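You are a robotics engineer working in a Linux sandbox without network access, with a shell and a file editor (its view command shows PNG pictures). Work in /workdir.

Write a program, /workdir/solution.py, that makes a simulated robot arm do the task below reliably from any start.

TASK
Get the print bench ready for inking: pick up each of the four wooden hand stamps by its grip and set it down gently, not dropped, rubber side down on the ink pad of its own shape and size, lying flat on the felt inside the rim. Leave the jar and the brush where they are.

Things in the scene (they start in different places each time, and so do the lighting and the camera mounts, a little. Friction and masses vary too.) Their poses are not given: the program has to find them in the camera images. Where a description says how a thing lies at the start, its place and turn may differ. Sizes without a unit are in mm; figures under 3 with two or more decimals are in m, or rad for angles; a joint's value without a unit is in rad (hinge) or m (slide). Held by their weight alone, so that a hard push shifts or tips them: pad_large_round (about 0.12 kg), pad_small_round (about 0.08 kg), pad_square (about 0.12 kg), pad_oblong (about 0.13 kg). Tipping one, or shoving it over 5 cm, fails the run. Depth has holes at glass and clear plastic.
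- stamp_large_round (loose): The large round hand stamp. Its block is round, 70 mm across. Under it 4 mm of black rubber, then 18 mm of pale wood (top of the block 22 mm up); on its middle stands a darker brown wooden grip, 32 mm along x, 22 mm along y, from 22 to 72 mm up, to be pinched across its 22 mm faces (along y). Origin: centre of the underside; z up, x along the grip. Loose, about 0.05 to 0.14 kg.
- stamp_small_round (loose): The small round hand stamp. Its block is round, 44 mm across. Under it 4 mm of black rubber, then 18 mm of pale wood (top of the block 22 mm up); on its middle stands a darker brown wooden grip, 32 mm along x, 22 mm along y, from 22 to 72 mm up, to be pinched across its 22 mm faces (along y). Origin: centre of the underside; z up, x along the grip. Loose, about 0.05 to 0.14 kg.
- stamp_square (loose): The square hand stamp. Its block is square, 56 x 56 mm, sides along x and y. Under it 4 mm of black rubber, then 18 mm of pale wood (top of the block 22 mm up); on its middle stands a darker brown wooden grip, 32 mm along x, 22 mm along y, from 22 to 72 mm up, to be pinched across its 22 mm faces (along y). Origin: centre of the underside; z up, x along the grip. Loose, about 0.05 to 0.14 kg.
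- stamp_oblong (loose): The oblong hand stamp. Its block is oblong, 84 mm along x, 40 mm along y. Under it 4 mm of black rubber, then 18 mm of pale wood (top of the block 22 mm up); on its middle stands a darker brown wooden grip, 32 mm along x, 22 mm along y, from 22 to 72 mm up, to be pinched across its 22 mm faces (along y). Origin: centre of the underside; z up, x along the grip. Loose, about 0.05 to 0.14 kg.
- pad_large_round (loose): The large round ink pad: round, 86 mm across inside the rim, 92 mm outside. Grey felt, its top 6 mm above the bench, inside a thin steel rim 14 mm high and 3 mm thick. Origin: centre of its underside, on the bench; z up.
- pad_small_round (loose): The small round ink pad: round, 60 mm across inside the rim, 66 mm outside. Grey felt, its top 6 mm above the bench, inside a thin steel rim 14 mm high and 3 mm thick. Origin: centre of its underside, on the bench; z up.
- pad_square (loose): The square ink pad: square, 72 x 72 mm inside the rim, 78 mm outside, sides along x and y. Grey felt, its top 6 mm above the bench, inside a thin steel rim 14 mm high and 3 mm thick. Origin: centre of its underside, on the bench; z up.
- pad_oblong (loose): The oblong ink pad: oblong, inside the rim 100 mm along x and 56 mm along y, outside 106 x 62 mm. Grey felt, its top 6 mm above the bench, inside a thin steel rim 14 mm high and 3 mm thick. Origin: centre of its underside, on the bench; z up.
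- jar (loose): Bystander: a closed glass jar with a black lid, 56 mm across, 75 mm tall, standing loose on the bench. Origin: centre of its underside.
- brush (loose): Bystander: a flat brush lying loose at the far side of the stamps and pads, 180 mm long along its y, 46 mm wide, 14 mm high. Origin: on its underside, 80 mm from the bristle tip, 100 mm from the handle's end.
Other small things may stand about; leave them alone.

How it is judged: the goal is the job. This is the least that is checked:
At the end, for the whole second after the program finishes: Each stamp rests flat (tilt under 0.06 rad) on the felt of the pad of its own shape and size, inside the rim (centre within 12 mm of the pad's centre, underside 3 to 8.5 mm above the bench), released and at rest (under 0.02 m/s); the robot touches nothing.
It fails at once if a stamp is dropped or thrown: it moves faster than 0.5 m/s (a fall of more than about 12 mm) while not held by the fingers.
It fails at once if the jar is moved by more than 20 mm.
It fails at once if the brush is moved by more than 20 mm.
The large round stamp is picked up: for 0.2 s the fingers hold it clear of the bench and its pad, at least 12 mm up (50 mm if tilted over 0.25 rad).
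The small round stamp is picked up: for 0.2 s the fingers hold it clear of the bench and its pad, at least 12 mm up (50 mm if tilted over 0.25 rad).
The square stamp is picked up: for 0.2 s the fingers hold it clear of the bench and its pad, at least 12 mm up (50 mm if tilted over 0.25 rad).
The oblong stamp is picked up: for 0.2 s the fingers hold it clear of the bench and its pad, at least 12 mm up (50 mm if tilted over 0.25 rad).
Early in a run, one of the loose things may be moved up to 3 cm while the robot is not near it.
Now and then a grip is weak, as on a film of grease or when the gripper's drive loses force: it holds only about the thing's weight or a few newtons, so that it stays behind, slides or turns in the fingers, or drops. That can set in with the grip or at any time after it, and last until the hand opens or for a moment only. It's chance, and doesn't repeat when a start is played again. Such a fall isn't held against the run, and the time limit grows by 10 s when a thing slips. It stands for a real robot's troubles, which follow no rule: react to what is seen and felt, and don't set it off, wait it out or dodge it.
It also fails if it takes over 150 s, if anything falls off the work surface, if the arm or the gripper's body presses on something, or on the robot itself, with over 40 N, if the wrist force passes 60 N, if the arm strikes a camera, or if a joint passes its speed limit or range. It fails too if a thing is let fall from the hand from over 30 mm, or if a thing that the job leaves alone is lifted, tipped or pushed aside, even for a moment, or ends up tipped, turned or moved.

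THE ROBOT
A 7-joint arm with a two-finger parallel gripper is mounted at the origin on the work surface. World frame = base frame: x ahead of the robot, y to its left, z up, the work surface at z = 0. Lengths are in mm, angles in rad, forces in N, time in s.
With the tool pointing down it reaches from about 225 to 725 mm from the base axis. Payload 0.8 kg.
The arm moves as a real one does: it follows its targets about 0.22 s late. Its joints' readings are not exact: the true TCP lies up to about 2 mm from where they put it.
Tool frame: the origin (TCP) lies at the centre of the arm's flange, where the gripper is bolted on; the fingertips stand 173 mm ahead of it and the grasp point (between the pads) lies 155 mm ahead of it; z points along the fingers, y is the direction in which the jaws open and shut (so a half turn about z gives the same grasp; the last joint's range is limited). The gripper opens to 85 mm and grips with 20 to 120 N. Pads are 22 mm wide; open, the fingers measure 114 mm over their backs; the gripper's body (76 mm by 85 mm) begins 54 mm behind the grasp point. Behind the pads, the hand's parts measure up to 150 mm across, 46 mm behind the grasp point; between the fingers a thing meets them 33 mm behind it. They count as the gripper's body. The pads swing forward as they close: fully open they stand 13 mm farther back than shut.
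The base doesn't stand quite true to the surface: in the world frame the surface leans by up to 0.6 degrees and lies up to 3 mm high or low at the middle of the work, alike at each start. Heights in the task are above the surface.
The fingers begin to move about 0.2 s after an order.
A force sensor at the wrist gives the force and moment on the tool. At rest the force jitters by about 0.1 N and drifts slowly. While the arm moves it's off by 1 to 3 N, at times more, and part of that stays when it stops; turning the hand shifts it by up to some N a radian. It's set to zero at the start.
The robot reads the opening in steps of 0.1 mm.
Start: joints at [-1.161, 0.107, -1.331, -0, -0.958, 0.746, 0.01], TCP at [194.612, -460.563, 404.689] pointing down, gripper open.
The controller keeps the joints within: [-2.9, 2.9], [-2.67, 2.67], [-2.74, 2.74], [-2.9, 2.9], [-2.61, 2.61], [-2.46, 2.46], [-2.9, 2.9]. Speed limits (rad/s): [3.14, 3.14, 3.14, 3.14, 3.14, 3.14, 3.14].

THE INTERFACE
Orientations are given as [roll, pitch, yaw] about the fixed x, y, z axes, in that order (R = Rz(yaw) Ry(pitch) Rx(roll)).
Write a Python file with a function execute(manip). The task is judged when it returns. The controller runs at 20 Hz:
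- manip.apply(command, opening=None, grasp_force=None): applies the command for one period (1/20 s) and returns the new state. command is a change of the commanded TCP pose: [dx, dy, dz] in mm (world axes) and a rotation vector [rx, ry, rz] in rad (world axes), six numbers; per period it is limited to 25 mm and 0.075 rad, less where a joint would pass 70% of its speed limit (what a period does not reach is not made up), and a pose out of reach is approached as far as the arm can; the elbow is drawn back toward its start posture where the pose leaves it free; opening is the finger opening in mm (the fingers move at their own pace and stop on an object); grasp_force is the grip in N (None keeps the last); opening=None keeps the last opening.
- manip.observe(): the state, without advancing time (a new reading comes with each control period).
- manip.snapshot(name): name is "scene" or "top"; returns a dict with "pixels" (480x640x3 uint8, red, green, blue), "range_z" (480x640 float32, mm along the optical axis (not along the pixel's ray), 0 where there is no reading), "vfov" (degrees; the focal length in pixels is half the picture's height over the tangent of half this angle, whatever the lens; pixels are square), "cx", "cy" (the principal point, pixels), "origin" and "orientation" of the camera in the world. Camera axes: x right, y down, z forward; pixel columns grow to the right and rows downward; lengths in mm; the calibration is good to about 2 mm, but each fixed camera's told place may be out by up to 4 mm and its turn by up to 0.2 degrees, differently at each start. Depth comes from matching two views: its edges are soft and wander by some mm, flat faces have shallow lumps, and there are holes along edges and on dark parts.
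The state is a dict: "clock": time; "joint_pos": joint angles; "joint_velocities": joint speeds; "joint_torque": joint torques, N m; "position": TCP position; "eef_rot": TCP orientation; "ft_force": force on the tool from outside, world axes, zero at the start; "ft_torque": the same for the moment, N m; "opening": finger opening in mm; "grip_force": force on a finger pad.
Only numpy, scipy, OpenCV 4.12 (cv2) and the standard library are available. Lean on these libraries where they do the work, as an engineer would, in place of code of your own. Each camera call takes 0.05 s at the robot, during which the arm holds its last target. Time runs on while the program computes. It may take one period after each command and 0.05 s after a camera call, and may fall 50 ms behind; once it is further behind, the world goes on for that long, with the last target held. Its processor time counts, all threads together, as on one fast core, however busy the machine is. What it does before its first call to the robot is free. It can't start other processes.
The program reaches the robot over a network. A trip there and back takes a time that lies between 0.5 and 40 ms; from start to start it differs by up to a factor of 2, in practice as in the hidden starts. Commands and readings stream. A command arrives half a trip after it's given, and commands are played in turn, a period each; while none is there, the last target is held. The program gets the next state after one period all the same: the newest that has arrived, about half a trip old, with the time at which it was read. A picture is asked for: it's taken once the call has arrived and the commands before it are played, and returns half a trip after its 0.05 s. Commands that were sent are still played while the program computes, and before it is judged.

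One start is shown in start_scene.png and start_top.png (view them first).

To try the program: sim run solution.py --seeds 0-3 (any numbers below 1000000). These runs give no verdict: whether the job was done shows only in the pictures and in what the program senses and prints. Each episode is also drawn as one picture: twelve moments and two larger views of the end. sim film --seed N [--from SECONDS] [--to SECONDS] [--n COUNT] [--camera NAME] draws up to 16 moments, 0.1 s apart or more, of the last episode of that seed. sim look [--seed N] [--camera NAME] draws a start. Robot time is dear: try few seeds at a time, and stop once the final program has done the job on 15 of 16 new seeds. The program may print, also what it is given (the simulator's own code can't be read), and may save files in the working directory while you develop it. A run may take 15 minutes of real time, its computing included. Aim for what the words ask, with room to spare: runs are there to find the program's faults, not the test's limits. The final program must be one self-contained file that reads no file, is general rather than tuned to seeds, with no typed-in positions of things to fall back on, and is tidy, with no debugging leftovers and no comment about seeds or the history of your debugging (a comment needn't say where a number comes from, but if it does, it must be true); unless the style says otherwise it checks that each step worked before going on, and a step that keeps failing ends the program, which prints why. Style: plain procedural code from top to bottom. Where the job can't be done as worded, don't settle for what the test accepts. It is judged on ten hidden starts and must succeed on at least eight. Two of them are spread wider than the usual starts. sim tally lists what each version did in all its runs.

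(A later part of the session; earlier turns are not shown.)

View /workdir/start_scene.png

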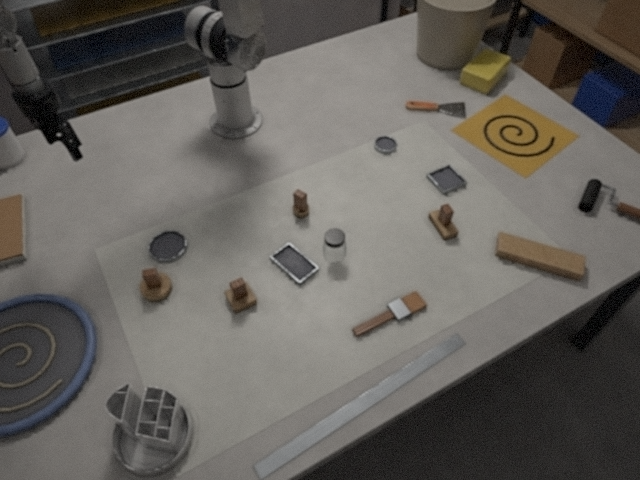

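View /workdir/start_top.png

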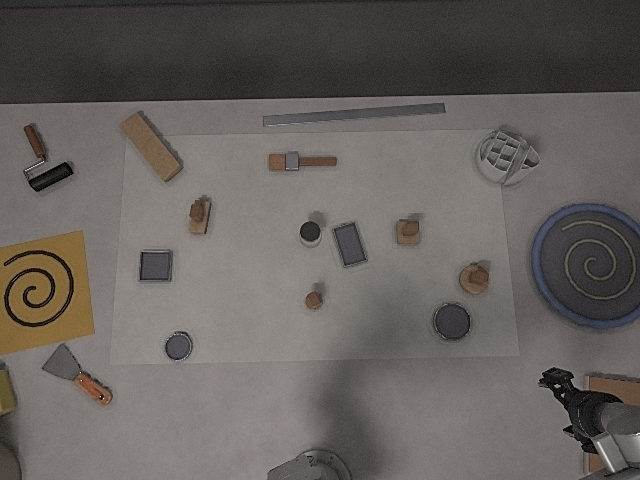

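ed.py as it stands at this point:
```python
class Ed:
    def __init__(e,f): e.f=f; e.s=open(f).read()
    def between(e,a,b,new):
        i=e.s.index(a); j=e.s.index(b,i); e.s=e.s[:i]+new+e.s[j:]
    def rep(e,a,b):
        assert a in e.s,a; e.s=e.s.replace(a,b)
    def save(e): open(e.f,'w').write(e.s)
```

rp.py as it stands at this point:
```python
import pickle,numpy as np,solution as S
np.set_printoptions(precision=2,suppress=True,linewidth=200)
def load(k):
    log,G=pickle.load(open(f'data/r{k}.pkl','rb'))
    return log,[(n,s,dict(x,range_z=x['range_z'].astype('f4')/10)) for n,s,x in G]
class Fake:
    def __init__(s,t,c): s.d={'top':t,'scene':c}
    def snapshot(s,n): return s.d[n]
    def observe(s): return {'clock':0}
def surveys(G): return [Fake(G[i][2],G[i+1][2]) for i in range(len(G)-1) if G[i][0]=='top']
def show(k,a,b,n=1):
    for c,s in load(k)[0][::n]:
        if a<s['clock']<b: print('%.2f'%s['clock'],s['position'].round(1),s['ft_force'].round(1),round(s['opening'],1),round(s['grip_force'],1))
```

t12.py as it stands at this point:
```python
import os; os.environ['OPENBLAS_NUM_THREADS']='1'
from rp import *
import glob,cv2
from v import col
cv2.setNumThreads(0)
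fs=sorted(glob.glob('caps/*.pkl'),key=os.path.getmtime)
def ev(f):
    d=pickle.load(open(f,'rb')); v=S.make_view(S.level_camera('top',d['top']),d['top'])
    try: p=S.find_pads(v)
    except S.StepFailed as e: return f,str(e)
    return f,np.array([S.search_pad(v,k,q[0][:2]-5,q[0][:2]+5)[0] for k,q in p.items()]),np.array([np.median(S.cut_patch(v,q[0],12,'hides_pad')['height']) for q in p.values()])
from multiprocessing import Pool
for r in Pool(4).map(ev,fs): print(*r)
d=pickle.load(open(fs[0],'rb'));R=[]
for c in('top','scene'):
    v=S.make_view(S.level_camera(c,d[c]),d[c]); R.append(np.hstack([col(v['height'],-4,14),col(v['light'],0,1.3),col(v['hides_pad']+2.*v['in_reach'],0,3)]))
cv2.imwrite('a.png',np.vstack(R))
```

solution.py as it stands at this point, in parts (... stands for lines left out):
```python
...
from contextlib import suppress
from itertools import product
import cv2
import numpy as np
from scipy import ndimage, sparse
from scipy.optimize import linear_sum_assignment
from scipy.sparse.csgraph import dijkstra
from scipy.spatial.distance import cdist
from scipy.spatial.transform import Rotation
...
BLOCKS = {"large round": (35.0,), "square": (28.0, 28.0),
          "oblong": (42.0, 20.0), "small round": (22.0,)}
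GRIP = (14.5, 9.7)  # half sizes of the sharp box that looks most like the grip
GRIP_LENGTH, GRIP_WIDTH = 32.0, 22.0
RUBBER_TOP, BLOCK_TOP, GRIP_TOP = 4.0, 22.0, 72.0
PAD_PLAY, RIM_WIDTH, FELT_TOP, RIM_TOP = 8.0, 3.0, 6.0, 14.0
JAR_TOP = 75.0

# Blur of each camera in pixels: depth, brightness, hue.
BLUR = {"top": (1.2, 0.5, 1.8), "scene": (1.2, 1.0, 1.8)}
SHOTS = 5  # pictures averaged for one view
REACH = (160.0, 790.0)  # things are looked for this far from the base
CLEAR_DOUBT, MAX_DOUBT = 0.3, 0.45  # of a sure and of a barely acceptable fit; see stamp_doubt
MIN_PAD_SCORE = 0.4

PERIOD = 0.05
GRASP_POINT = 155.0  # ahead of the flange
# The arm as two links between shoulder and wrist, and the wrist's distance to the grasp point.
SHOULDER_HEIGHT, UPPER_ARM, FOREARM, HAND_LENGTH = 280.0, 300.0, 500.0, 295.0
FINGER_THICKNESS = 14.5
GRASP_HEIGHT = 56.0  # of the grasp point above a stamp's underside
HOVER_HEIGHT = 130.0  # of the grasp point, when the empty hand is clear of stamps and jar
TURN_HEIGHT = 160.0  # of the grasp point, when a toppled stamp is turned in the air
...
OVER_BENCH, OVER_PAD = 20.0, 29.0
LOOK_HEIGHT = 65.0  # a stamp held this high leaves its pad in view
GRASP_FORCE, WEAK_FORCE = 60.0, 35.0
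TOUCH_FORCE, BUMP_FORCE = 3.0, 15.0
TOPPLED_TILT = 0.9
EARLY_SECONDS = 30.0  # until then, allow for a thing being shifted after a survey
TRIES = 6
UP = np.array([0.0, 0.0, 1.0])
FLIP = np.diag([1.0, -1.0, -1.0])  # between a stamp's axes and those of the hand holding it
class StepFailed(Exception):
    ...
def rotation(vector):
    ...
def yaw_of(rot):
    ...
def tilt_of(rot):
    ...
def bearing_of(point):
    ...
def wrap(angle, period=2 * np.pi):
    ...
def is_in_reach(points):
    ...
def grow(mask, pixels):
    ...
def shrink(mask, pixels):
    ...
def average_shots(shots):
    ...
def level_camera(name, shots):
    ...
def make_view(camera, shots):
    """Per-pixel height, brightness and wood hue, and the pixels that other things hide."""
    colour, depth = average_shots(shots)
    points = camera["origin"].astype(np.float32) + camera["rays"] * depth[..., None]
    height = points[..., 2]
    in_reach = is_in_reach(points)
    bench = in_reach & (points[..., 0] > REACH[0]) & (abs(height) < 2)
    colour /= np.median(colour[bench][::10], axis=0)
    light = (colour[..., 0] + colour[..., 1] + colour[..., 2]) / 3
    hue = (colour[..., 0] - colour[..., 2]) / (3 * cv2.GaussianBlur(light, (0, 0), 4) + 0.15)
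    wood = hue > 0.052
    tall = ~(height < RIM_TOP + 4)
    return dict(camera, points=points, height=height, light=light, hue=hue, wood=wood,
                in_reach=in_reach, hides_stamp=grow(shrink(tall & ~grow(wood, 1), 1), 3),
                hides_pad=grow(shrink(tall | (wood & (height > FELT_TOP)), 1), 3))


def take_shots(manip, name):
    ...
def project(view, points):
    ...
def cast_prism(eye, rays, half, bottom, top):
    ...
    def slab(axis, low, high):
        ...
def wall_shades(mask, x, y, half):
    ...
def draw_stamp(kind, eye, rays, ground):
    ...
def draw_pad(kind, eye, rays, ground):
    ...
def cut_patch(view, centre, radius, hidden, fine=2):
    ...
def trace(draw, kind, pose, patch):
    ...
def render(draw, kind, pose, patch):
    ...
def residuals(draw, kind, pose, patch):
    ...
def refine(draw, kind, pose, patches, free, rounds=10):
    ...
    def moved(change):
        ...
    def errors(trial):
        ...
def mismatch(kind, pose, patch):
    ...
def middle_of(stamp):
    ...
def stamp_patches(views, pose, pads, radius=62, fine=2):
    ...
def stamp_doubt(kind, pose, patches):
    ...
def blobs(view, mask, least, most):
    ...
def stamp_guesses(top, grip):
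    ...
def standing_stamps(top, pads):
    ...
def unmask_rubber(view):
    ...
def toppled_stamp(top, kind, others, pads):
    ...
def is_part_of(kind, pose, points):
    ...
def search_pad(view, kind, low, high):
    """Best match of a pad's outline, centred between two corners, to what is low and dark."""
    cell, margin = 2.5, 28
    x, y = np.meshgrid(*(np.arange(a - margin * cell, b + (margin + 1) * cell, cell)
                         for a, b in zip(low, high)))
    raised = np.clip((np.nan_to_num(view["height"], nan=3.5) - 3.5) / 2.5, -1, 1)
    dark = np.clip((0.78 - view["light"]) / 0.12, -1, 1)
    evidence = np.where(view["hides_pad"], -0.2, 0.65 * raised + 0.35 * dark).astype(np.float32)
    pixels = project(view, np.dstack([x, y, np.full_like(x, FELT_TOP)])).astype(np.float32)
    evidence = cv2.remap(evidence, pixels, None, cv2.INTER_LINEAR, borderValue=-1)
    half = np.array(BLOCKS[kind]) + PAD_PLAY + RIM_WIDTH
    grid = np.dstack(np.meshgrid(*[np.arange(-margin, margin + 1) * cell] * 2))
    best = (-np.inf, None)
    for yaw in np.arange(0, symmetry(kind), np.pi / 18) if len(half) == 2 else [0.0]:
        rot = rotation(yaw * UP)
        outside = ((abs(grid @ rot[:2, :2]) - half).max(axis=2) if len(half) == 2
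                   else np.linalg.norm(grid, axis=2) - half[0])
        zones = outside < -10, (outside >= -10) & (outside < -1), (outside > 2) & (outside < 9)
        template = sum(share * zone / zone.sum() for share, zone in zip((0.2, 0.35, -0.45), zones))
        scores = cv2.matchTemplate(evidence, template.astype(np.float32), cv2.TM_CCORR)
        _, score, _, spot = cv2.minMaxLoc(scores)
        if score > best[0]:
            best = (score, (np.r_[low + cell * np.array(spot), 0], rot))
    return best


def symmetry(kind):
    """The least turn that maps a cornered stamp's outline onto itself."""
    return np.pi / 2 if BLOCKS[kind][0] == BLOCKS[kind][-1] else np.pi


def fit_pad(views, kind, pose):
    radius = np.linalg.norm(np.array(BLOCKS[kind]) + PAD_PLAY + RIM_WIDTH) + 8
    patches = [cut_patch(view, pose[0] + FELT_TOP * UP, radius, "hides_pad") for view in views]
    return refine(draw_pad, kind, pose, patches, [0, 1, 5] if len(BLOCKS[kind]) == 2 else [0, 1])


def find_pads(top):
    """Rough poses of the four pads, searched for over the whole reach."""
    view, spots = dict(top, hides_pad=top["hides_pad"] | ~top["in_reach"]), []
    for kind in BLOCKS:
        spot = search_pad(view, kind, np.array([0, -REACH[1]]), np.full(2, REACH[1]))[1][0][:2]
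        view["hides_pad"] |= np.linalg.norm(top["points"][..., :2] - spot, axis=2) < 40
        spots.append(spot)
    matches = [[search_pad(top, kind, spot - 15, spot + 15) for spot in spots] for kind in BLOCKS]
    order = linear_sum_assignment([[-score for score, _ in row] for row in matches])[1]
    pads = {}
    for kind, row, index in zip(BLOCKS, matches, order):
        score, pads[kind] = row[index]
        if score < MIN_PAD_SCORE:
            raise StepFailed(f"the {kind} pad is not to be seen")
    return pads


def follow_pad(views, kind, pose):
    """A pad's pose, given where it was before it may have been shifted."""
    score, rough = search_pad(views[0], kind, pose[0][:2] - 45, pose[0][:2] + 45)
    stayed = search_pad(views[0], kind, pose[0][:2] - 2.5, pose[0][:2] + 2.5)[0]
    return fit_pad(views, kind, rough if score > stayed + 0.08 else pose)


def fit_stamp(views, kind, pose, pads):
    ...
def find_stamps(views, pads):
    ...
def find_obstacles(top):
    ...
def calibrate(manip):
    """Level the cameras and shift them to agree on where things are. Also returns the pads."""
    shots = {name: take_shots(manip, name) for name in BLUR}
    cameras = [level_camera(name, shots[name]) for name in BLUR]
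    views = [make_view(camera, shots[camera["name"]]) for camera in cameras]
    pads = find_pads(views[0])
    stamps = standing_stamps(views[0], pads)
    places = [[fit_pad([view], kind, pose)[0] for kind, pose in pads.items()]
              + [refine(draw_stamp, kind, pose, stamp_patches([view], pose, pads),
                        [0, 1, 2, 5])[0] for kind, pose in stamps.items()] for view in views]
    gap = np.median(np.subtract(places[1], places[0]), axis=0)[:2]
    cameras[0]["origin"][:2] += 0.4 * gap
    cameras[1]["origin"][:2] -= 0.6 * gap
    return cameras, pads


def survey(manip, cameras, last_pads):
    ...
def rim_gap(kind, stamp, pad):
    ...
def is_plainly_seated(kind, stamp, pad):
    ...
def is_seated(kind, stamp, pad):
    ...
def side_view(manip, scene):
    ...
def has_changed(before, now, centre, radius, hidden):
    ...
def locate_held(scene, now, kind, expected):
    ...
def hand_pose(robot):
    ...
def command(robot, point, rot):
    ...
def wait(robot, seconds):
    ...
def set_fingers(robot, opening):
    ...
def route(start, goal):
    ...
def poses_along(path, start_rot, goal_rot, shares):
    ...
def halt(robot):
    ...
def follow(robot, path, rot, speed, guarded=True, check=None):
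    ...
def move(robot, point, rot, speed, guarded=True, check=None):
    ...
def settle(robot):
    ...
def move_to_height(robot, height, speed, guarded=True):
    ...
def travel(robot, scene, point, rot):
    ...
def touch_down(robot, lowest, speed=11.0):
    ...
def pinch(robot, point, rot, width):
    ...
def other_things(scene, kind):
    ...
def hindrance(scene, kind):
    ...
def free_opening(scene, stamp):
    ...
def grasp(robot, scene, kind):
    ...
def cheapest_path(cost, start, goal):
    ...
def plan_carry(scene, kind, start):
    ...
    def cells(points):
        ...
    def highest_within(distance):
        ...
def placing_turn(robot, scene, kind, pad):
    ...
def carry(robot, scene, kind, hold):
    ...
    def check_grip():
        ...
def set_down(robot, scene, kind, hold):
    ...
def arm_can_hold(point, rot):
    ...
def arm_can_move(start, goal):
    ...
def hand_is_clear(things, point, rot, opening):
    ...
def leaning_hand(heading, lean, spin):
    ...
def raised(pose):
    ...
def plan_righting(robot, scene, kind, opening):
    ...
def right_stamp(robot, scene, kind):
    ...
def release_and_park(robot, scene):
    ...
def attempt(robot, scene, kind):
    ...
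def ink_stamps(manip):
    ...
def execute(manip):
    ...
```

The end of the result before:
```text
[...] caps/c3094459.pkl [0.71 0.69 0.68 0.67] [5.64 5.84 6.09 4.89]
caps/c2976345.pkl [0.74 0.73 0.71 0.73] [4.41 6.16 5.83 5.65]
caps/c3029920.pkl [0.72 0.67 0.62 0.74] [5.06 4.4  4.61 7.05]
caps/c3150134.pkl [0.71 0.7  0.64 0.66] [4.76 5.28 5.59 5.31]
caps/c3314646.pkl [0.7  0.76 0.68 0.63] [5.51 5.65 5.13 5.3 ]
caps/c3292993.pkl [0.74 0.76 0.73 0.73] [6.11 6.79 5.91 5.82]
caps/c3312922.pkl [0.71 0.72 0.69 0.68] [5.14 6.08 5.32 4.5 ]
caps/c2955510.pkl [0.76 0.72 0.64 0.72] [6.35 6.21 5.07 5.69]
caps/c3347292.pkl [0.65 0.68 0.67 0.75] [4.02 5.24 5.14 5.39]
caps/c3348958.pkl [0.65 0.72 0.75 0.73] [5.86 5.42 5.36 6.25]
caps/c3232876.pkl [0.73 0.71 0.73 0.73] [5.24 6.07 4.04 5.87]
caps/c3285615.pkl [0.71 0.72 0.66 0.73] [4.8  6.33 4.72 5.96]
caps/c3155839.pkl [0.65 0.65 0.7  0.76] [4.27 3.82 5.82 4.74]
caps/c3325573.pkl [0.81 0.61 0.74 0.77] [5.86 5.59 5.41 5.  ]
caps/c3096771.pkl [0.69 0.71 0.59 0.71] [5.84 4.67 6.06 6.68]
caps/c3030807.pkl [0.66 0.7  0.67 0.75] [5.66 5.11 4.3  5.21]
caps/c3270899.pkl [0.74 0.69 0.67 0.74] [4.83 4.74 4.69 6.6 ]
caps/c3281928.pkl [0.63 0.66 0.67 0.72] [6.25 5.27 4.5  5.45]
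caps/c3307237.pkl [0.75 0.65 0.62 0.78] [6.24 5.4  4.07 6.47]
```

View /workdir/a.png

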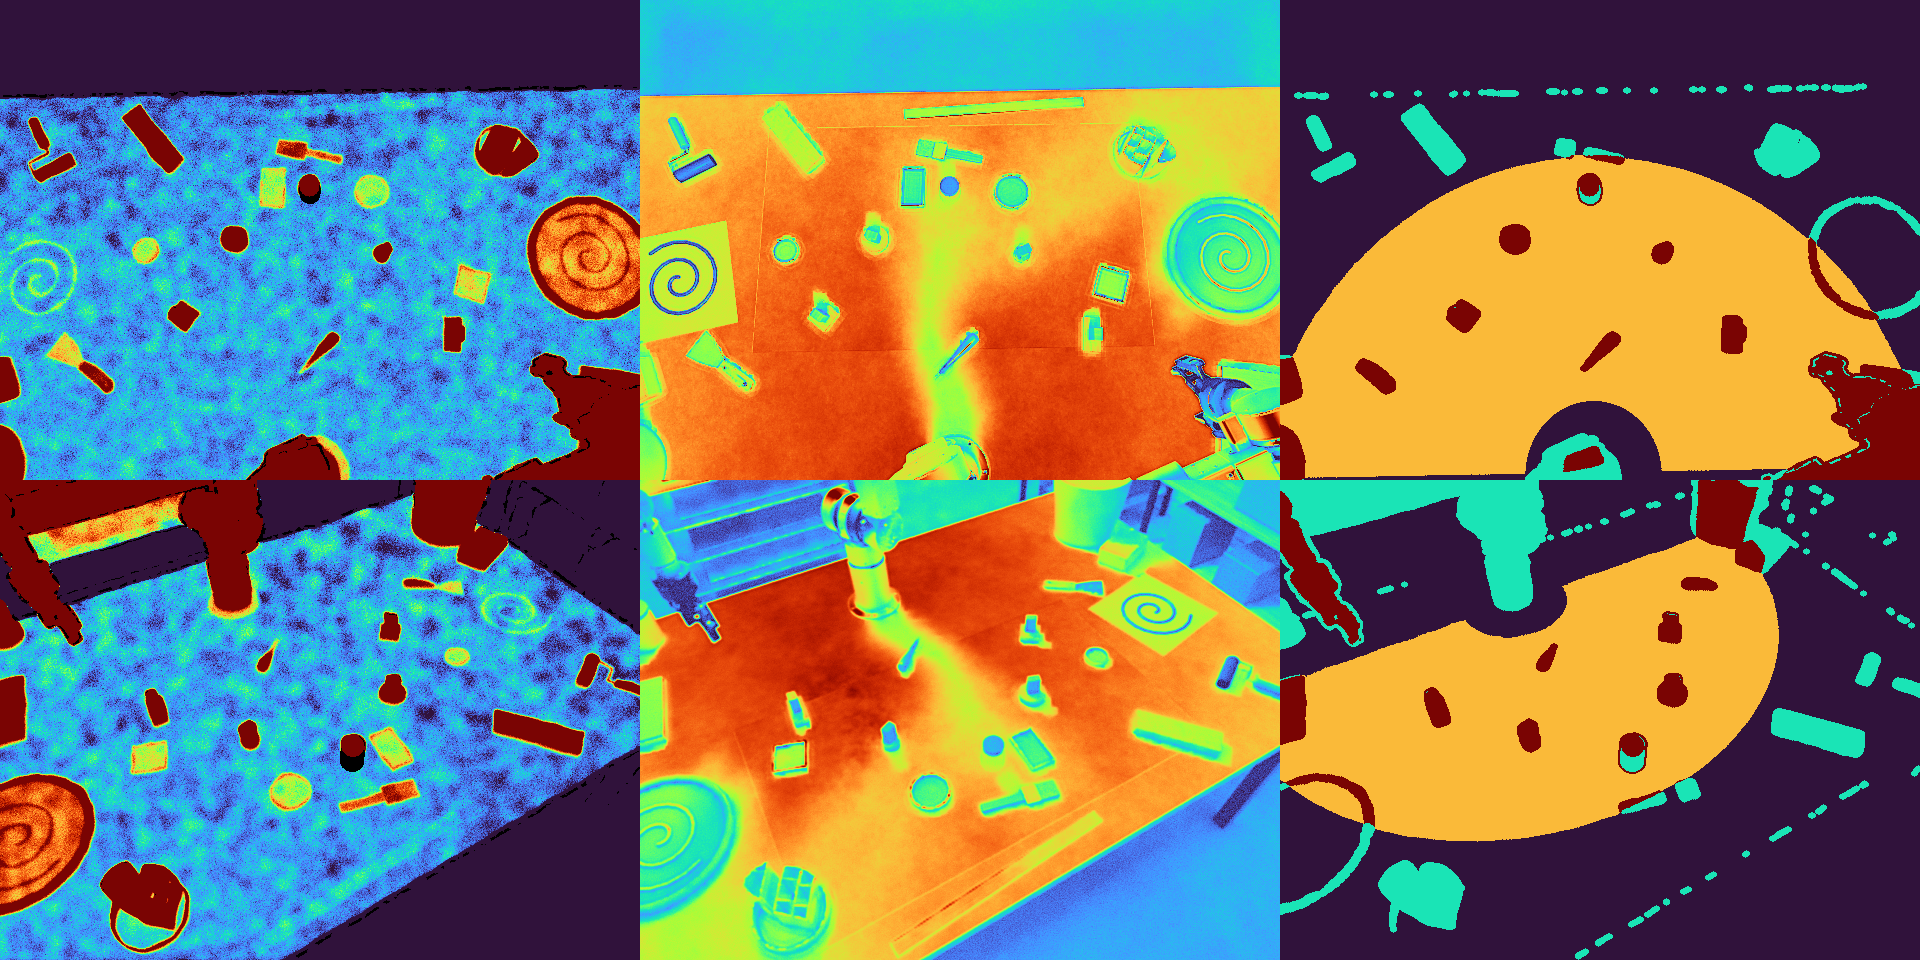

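```bash
cd /workdir; cp solution.py v17.py; python3 - <<'E'
from ed import Ed
e=Ed('solution.py')
e.rep('''    wood = hue > 0.052
''','''    wood = hue > 0.052
    flat = (abs(height) < 2).astype(np.float32)
    bench_light = (cv2.blur(light * flat, (45, 45)) + 0.01) / (cv2.blur(flat, (45, 45)) + 0.01)
''')
e.rep('''                in_reach=in_reach, hides_stamp=''','''                shade=light / bench_light, in_reach=in_reach,
                hides_stamp=''')
e.rep('(0.78 - view["light"]) / 0.12','(0.82 - view["shade"]) / 0.1')
e.between('def find_pads','def follow_pad','''def pad_misfit(view, kind, pose):
    """The share of the relief on and around a pad that its fitted model leaves unexplained."""
    patch = pad_patch(view, kind, pose, fine=1)
    pose = refine(draw_pad, kind, pose, [patch], [0, 1], rounds=3)
    height, layers = render(draw_pad, kind, pose, patch)
    near = grow(layers[0] > 0.5, 4) & patch["usable"]
    if near.sum() < 0.5 * layers[0].sum():
        return np.nan
    error = cv2.GaussianBlur(np.nan_to_num(patch["height"] - height), (0, 0), 1)
    return np.var(np.clip(error[near], -7, 7)) / (np.var(height[near]) + 0.1)


def find_pads(views):
    """Rough poses of the four pads: likely spots in reach are each tried against each model."""
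    top, spots = views[0], []
    unclaimed = dict(top, hides_pad=top["hides_pad"] | ~top["in_reach"])
    for kind in 2 * list(BLOCKS):
        pose = search_pad(unclaimed, kind, np.array([0, -REACH[1]]), np.full(2, REACH[1]))[1]
        spots.append(pose[0][:2])
        unclaimed["hides_pad"] |= np.linalg.norm(top["points"][..., :2] - spots[-1], axis=2) < 50
    spots = [spot for index, spot in enumerate(spots)
             if all(np.linalg.norm(spot - other) > 45 for other in spots[:index])]
    poses, misfits = {}, np.ones((len(BLOCKS), max(len(spots), len(BLOCKS))))
    for (row, kind), (col, spot) in product(enumerate(BLOCKS), enumerate(spots)):
        score, pose = search_pad(top, kind, spot - 15, spot + 15)
        poses[kind, col] = pose
        if score > MIN_PAD_SCORE:
            misfits[row, col] = np.nanmean([pad_misfit(view, kind, pose) for view in views]
                                           + [1 - score])
    order = linear_sum_assignment(misfits)[1]
    for kind, row, col in zip(BLOCKS, misfits, order):
        if row[col] > MAX_PAD_MISFIT:
            raise StepFailed(f"the {kind} pad is not to be seen")
    return {kind: poses[kind, col] for kind, col in zip(BLOCKS, order)}


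''')
e.between('def fit_pad','    return refine(draw_pad, kind, pose, patches','''def pad_patch(view, kind, pose, fine=2):
    radius = np.linalg.norm(np.array(BLOCKS[kind]) + PAD_PLAY + RIM_WIDTH) + 12
    return cut_patch(view, pose[0] + FELT_TOP * UP, radius, "hides_pad", fine)


def fit_pad(views, kind, pose):
    patches = [pad_patch(view, kind, pose) for view in views]
''')
e.rep('find_pads(views[0])','find_pads(views)')
e.rep('MIN_PAD_SCORE = 0.4','MIN_PAD_SCORE, MAX_PAD_MISFIT = 0.4, 0.5')
e.save()
E
cat > t13.py <<'E'
import os; os.environ['OPENBLAS_NUM_THREADS']='1'
from rp import *
import glob,cv2,time
cv2.setNumThreads(0); S.SHOTS=1
fs=sorted(glob.glob('caps/*.pkl'),key=os.path.getmtime)+sorted(glob.glob('data/s?.pkl'))
l=S.linear_sum_assignment; M=[]
def lsa(m): M.append(np.array(m)); return l(m)
S.linear_sum_assignment=lsa
def margin(m):
    r,c=l(m); o=[]
    for a,b in zip(r,c):
        x=m.copy(); x[a,b]=9; o.append(x[l(x)].sum()-m[r,c].sum())
    return m[r,c],min(o)
def ev(f):
    d=pickle.load(open(f,'rb')); x=[]; M.clear()
    for c in('top','scene'):
        a,b=S.average_shots(d[c]); x.append(dict(d[c][0],pixels=a,range_z=np.nan_to_num(b)))
    F=Fake(*x); t=time.process_time(); c,p=S.calibrate(F); t=time.process_time()-t; sc=S.survey(F,c,p); T=[]
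    V=[S.make_view(y,[F.snapshot(y['name'])]) for y in c]
    db=max(S.stamp_doubt(k,q,S.stamp_patches(V,q,sc['pads'])) for k,q in sc['stamps'].items())
    for z,D in((8,sc['pads']),(22,sc['stamps'])):
        for q in D.values():
            g=np.dstack([*np.meshgrid(*[np.linspace(-60,60,60)]*2),np.full((60,60),z)])@q[1].T+q[0]
            T.append(cv2.remap(x[0]['pixels'][...,::-1].copy()*1.6,S.project(c[0],g).astype('f4'),None,1))
    a,b=margin(M[0]); return f'{a} pad margin {b:.2f} stamp margin {margin(M[-1])[1]:.2f} doubt {db:.2f} tilt {max(S.tilt_of(q[1]) for q in sc["stamps"].values()):.2f} z {max(q[0][2] for q in sc["stamps"].values()):.1f} n {M[0].shape[1]} t {t:.1f}',np.hstack(T)
from multiprocessing import Pool
R=Pool(4).map(ev,fs)
for r in R: print(r[0])
I=[r[1] for r in R]; I+=[I[0]*0]*2
cv2.imwrite('a.png',np.hstack([np.vstack(I[i:i+17]) for i in(0,17,34)]).clip(0,255).astype('u1'))
E
python3 t13.py
```

View /workdir/a.png

```text
[0.2  0.18 0.24 0.14] pad margin 0.30 stamp margin 0.54 doubt 0.15 tilt 0.02 z -0.2 n 8 t 1.6
[0.19 0.19 0.26 0.17] pad margin 0.54 stamp margin 0.86 doubt 0.16 tilt 0.02 z 1.8 n 8 t 1.3
[0.19 0.13 0.22 0.21] pad margin 0.62 stamp margin 0.59 doubt 0.17 tilt 0.08 z -0.3 n 8 t 1.4
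[0.19 0.17 0.24 0.16] pad margin 0.27 stamp margin 0.64 doubt 0.16 tilt 0.02 z 0.8 n 8 t 1.5
[0.21 0.27 0.25 0.23] pad margin 0.42 stamp margin 0.53 doubt 0.19 tilt 0.04 z -0.6 n 8 t 1.4
[0.23 0.18 0.2  0.14] pad margin 0.39 stamp margin 0.60 doubt 0.16 tilt 0.03 z 0.5 n 8 t 1.4
[0.19 0.27 0.27 0.13] pad margin 0.54 stamp margin 0.60 doubt 0.15 tilt 0.04 z 1.1 n 8 t 1.4
[0.15 0.27 0.3  0.16] pad margin 0.43 stamp margin 0.62 doubt 0.21 tilt 0.05 z 2.5 n 8 t 1.4
[0.18 0.21 0.24 0.13] pad margin 0.33 stamp margin 0.65 doubt 0.27 tilt 0.02 z 0.3 n 8 t 1.6
[0.16 0.26 0.21 0.16] pad margin 0.50 stamp margin 0.55 doubt 0.15 tilt 0.03 z 0.3 n 8 t 1.4
[0.21 0.23 0.17 0.2 ] pad margin 0.52 stamp margin 0.71 doubt 0.18 tilt 0.05 z -0.2 n 8 t 1.4
[0.2  0.21 0.21 0.15] pad margin 0.38 stamp margin 0.66 doubt 0.22 tilt 0.03 z 0.8 n 8 t 1.5
[0.21 0.18 0.23 0.21] pad margin 0.31 stamp margin 0.57 doubt 0.20 tilt 0.06 z 1.3 n 8 t 1.6
[0.19 0.22 0.22 0.12] pad margin 0.51 stamp margin 0.59 doubt 0.16 tilt 0.05 z -0.0 n 8 t 1.3
[0.17 0.25 0.19 0.18] pad margin 0.33 stamp margin 0.79 doubt 0.16 tilt 0.03 z 0.2 n 8 t 1.5
[0.2  0.27 0.25 0.19] pad margin 0.35 stamp margin 0.67 doubt 0.17 tilt 0.07 z 1.5 n 8 t 1.5
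[0.25 0.18 0.29 0.21] pad margin 0.25 stamp margin 0.49 doubt 0.15 tilt 0.03 z 1.6 n 7 t 1.5
[0.22 0.28 0.26 0.17] pad margin 0.48 stamp margin 0.70 doubt 0.23 tilt 0.05 z 0.1 n 8 t 1.5
[0.2  0.19 0.3  0.2 ] pad margin 0.37 stamp margin 0.61 doubt 0.13 tilt 0.04 z -0.5 n 8 t 1.5
[0.16 0.2  0.21 0.19] pad margin 0.32 stamp margin 0.62 doubt 0.20 tilt 0.02 z 0.2 n 8 t 1.4
[0.21 0.21 0.28 0.17] pad margin 0.53 stamp margin 0.77 doubt 0.23 tilt 0.07 z 0.0 n 8 t 1.5
[0.29 0.2  0.19 0.2 ] pad margin 0.25 stamp margin 0.65 doubt 0.21 tilt 0.04 z 1.7 n 8 t 1.5
[0.22 0.23 0.2  0.17] pad margin 0.39 stamp margin 0.60 doubt 0.19 tilt 0.07 z 0.7 n 8 t 1.4
[0.17 0.23 0.24 0.17] pad margin 0.50 stamp margin 0.52 doubt 0.16 tilt 0.04 z 0.4 n 8 t 1.4
[0.17 0.22 0.28 0.18] pad margin 0.55 stamp margin 0.65 doubt 0.21 tilt 0.06 z 0.1 n 8 t 1.5
[0.16 0.19 0.2  0.18] pad margin 0.24 stamp margin 0.45 doubt 0.17 tilt 0.04 z 0.3 n 7 t 1.5
[0.2  0.2  0.16 0.19] pad margin 0.31 stamp margin 0.54 doubt 0.12 tilt 0.04 z 0.1 n 8 t 1.5
[0.19 0.21 0.2  0.16] pad margin 0.37 stamp margin 0.46 doubt 0.18 tilt 0.04 z -0.1 n 8 t 1.5
[0.2  0.16 0.26 0.21] pad margin 0.54 stamp margin 0.49 doubt 0.17 tilt 0.06 z 0.5 n 8 t 1.3
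[0.24 0.17 0.24 0.18] pad margin 0.34 stamp margin 0.54 doubt 0.15 tilt 0.06 z 0.7 n 7 t 1.4
[0.23 0.21 0.26 0.15] pad margin 0.41 stamp margin 0.54 doubt 0.19 tilt 0.03 z 0.7 n 7 t 1.4
[0.24 0.18 0.2  0.23] pad margin 0.58 stamp margin 0.64 doubt 0.17 tilt 0.04 z 1.0 n 7 t 1.4
[0.23 0.2  0.23 0.24] pad margin 0.55 stamp margin 0.50 doubt 0.17 tilt 0.04 z 0.7 n 8 t 1.5
[0.18 0.21 0.26 0.13] pad margin 0.54 stamp margin 0.54 doubt 0.18 tilt 0.05 z -0.0 n 8 t 1.5
[0.2  0.29 0.2  0.2 ] pad margin 0.48 stamp margin 0.63 doubt 0.24 tilt 0.06 z 0.2 n 8 t 1.4
[0.19 0.21 0.19 0.17] pad margin 0.38 stamp margin 0.69 doubt 0.13 tilt 0.02 z -0.6 n 8 t 1.7
[0.19 0.24 0.23 0.2 ] pad margin 0.35 stamp margin 0.54 doubt 0.23 tilt 0.06 z 0.5 n 8 t 1.5
[0.19 0.2  0.26 0.18] pad margin 0.34 stamp margin 0.60 doubt 0.21 tilt 0.05 z 0.7 n 8 t 1.4
[0.18 0.24 0.24 0.18] pad margin 0.34 stamp margin 0.62 doubt 0.17 tilt 0.05 z 1.5 n 7 t 1.5
[0.22 0.31 0.27 0.2 ] pad margin 0.35 stamp margin 0.68 doubt 0.19 tilt 0.05 z 0.0 n 8 t 1.6
[0.21 0.22 0.3  0.2 ] pad margin 0.35 stamp margin 0.63 doubt 0.18 tilt 0.04 z 0.8 n 7 t 1.5
[0.24 0.19 0.2  0.17] pad margin 0.55 stamp margin 0.64 doubt 0.13 tilt 0.02 z 0.2 n 8 t 1.4
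[0.16 0.24 0.23 0.14] pad margin 0.32 stamp margin 0.62 doubt 0.12 tilt 0.03 z -0.1 n 8 t 1.5
[0.25 0.23 0.26 0.24] pad margin 0.55 stamp margin 0.54 doubt 0.16 tilt 0.05 z -0.3 n 8 t 1.5
[0.21 0.2  0.2  0.17] pad margin 0.27 stamp margin 0.51 doubt 0.16 tilt 0.05 z 0.8 n 8 t 1.6
[0.16 0.22 0.27 0.16] pad margin 0.37 stamp margin 0.77 doubt 0.14 tilt 0.02 z -0.8 n 8 t 1.5
[0.23 0.18 0.25 0.18] pad margin 0.46 stamp margin 0.58 doubt 0.20 tilt 0.07 z -0.3 n 8 t 1.4
[0.17 0.23 0.18 0.18] pad margin 0.29 stamp margin 0.58 doubt 0.16 tilt 0.03 z 0.8 n 8 t 1.6
[0.18 0.21 0.18 0.17] pad margin 0.39 stamp margin 0.66 doubt 0.18 tilt 0.06 z 0.6 n 7 t 1.4
```

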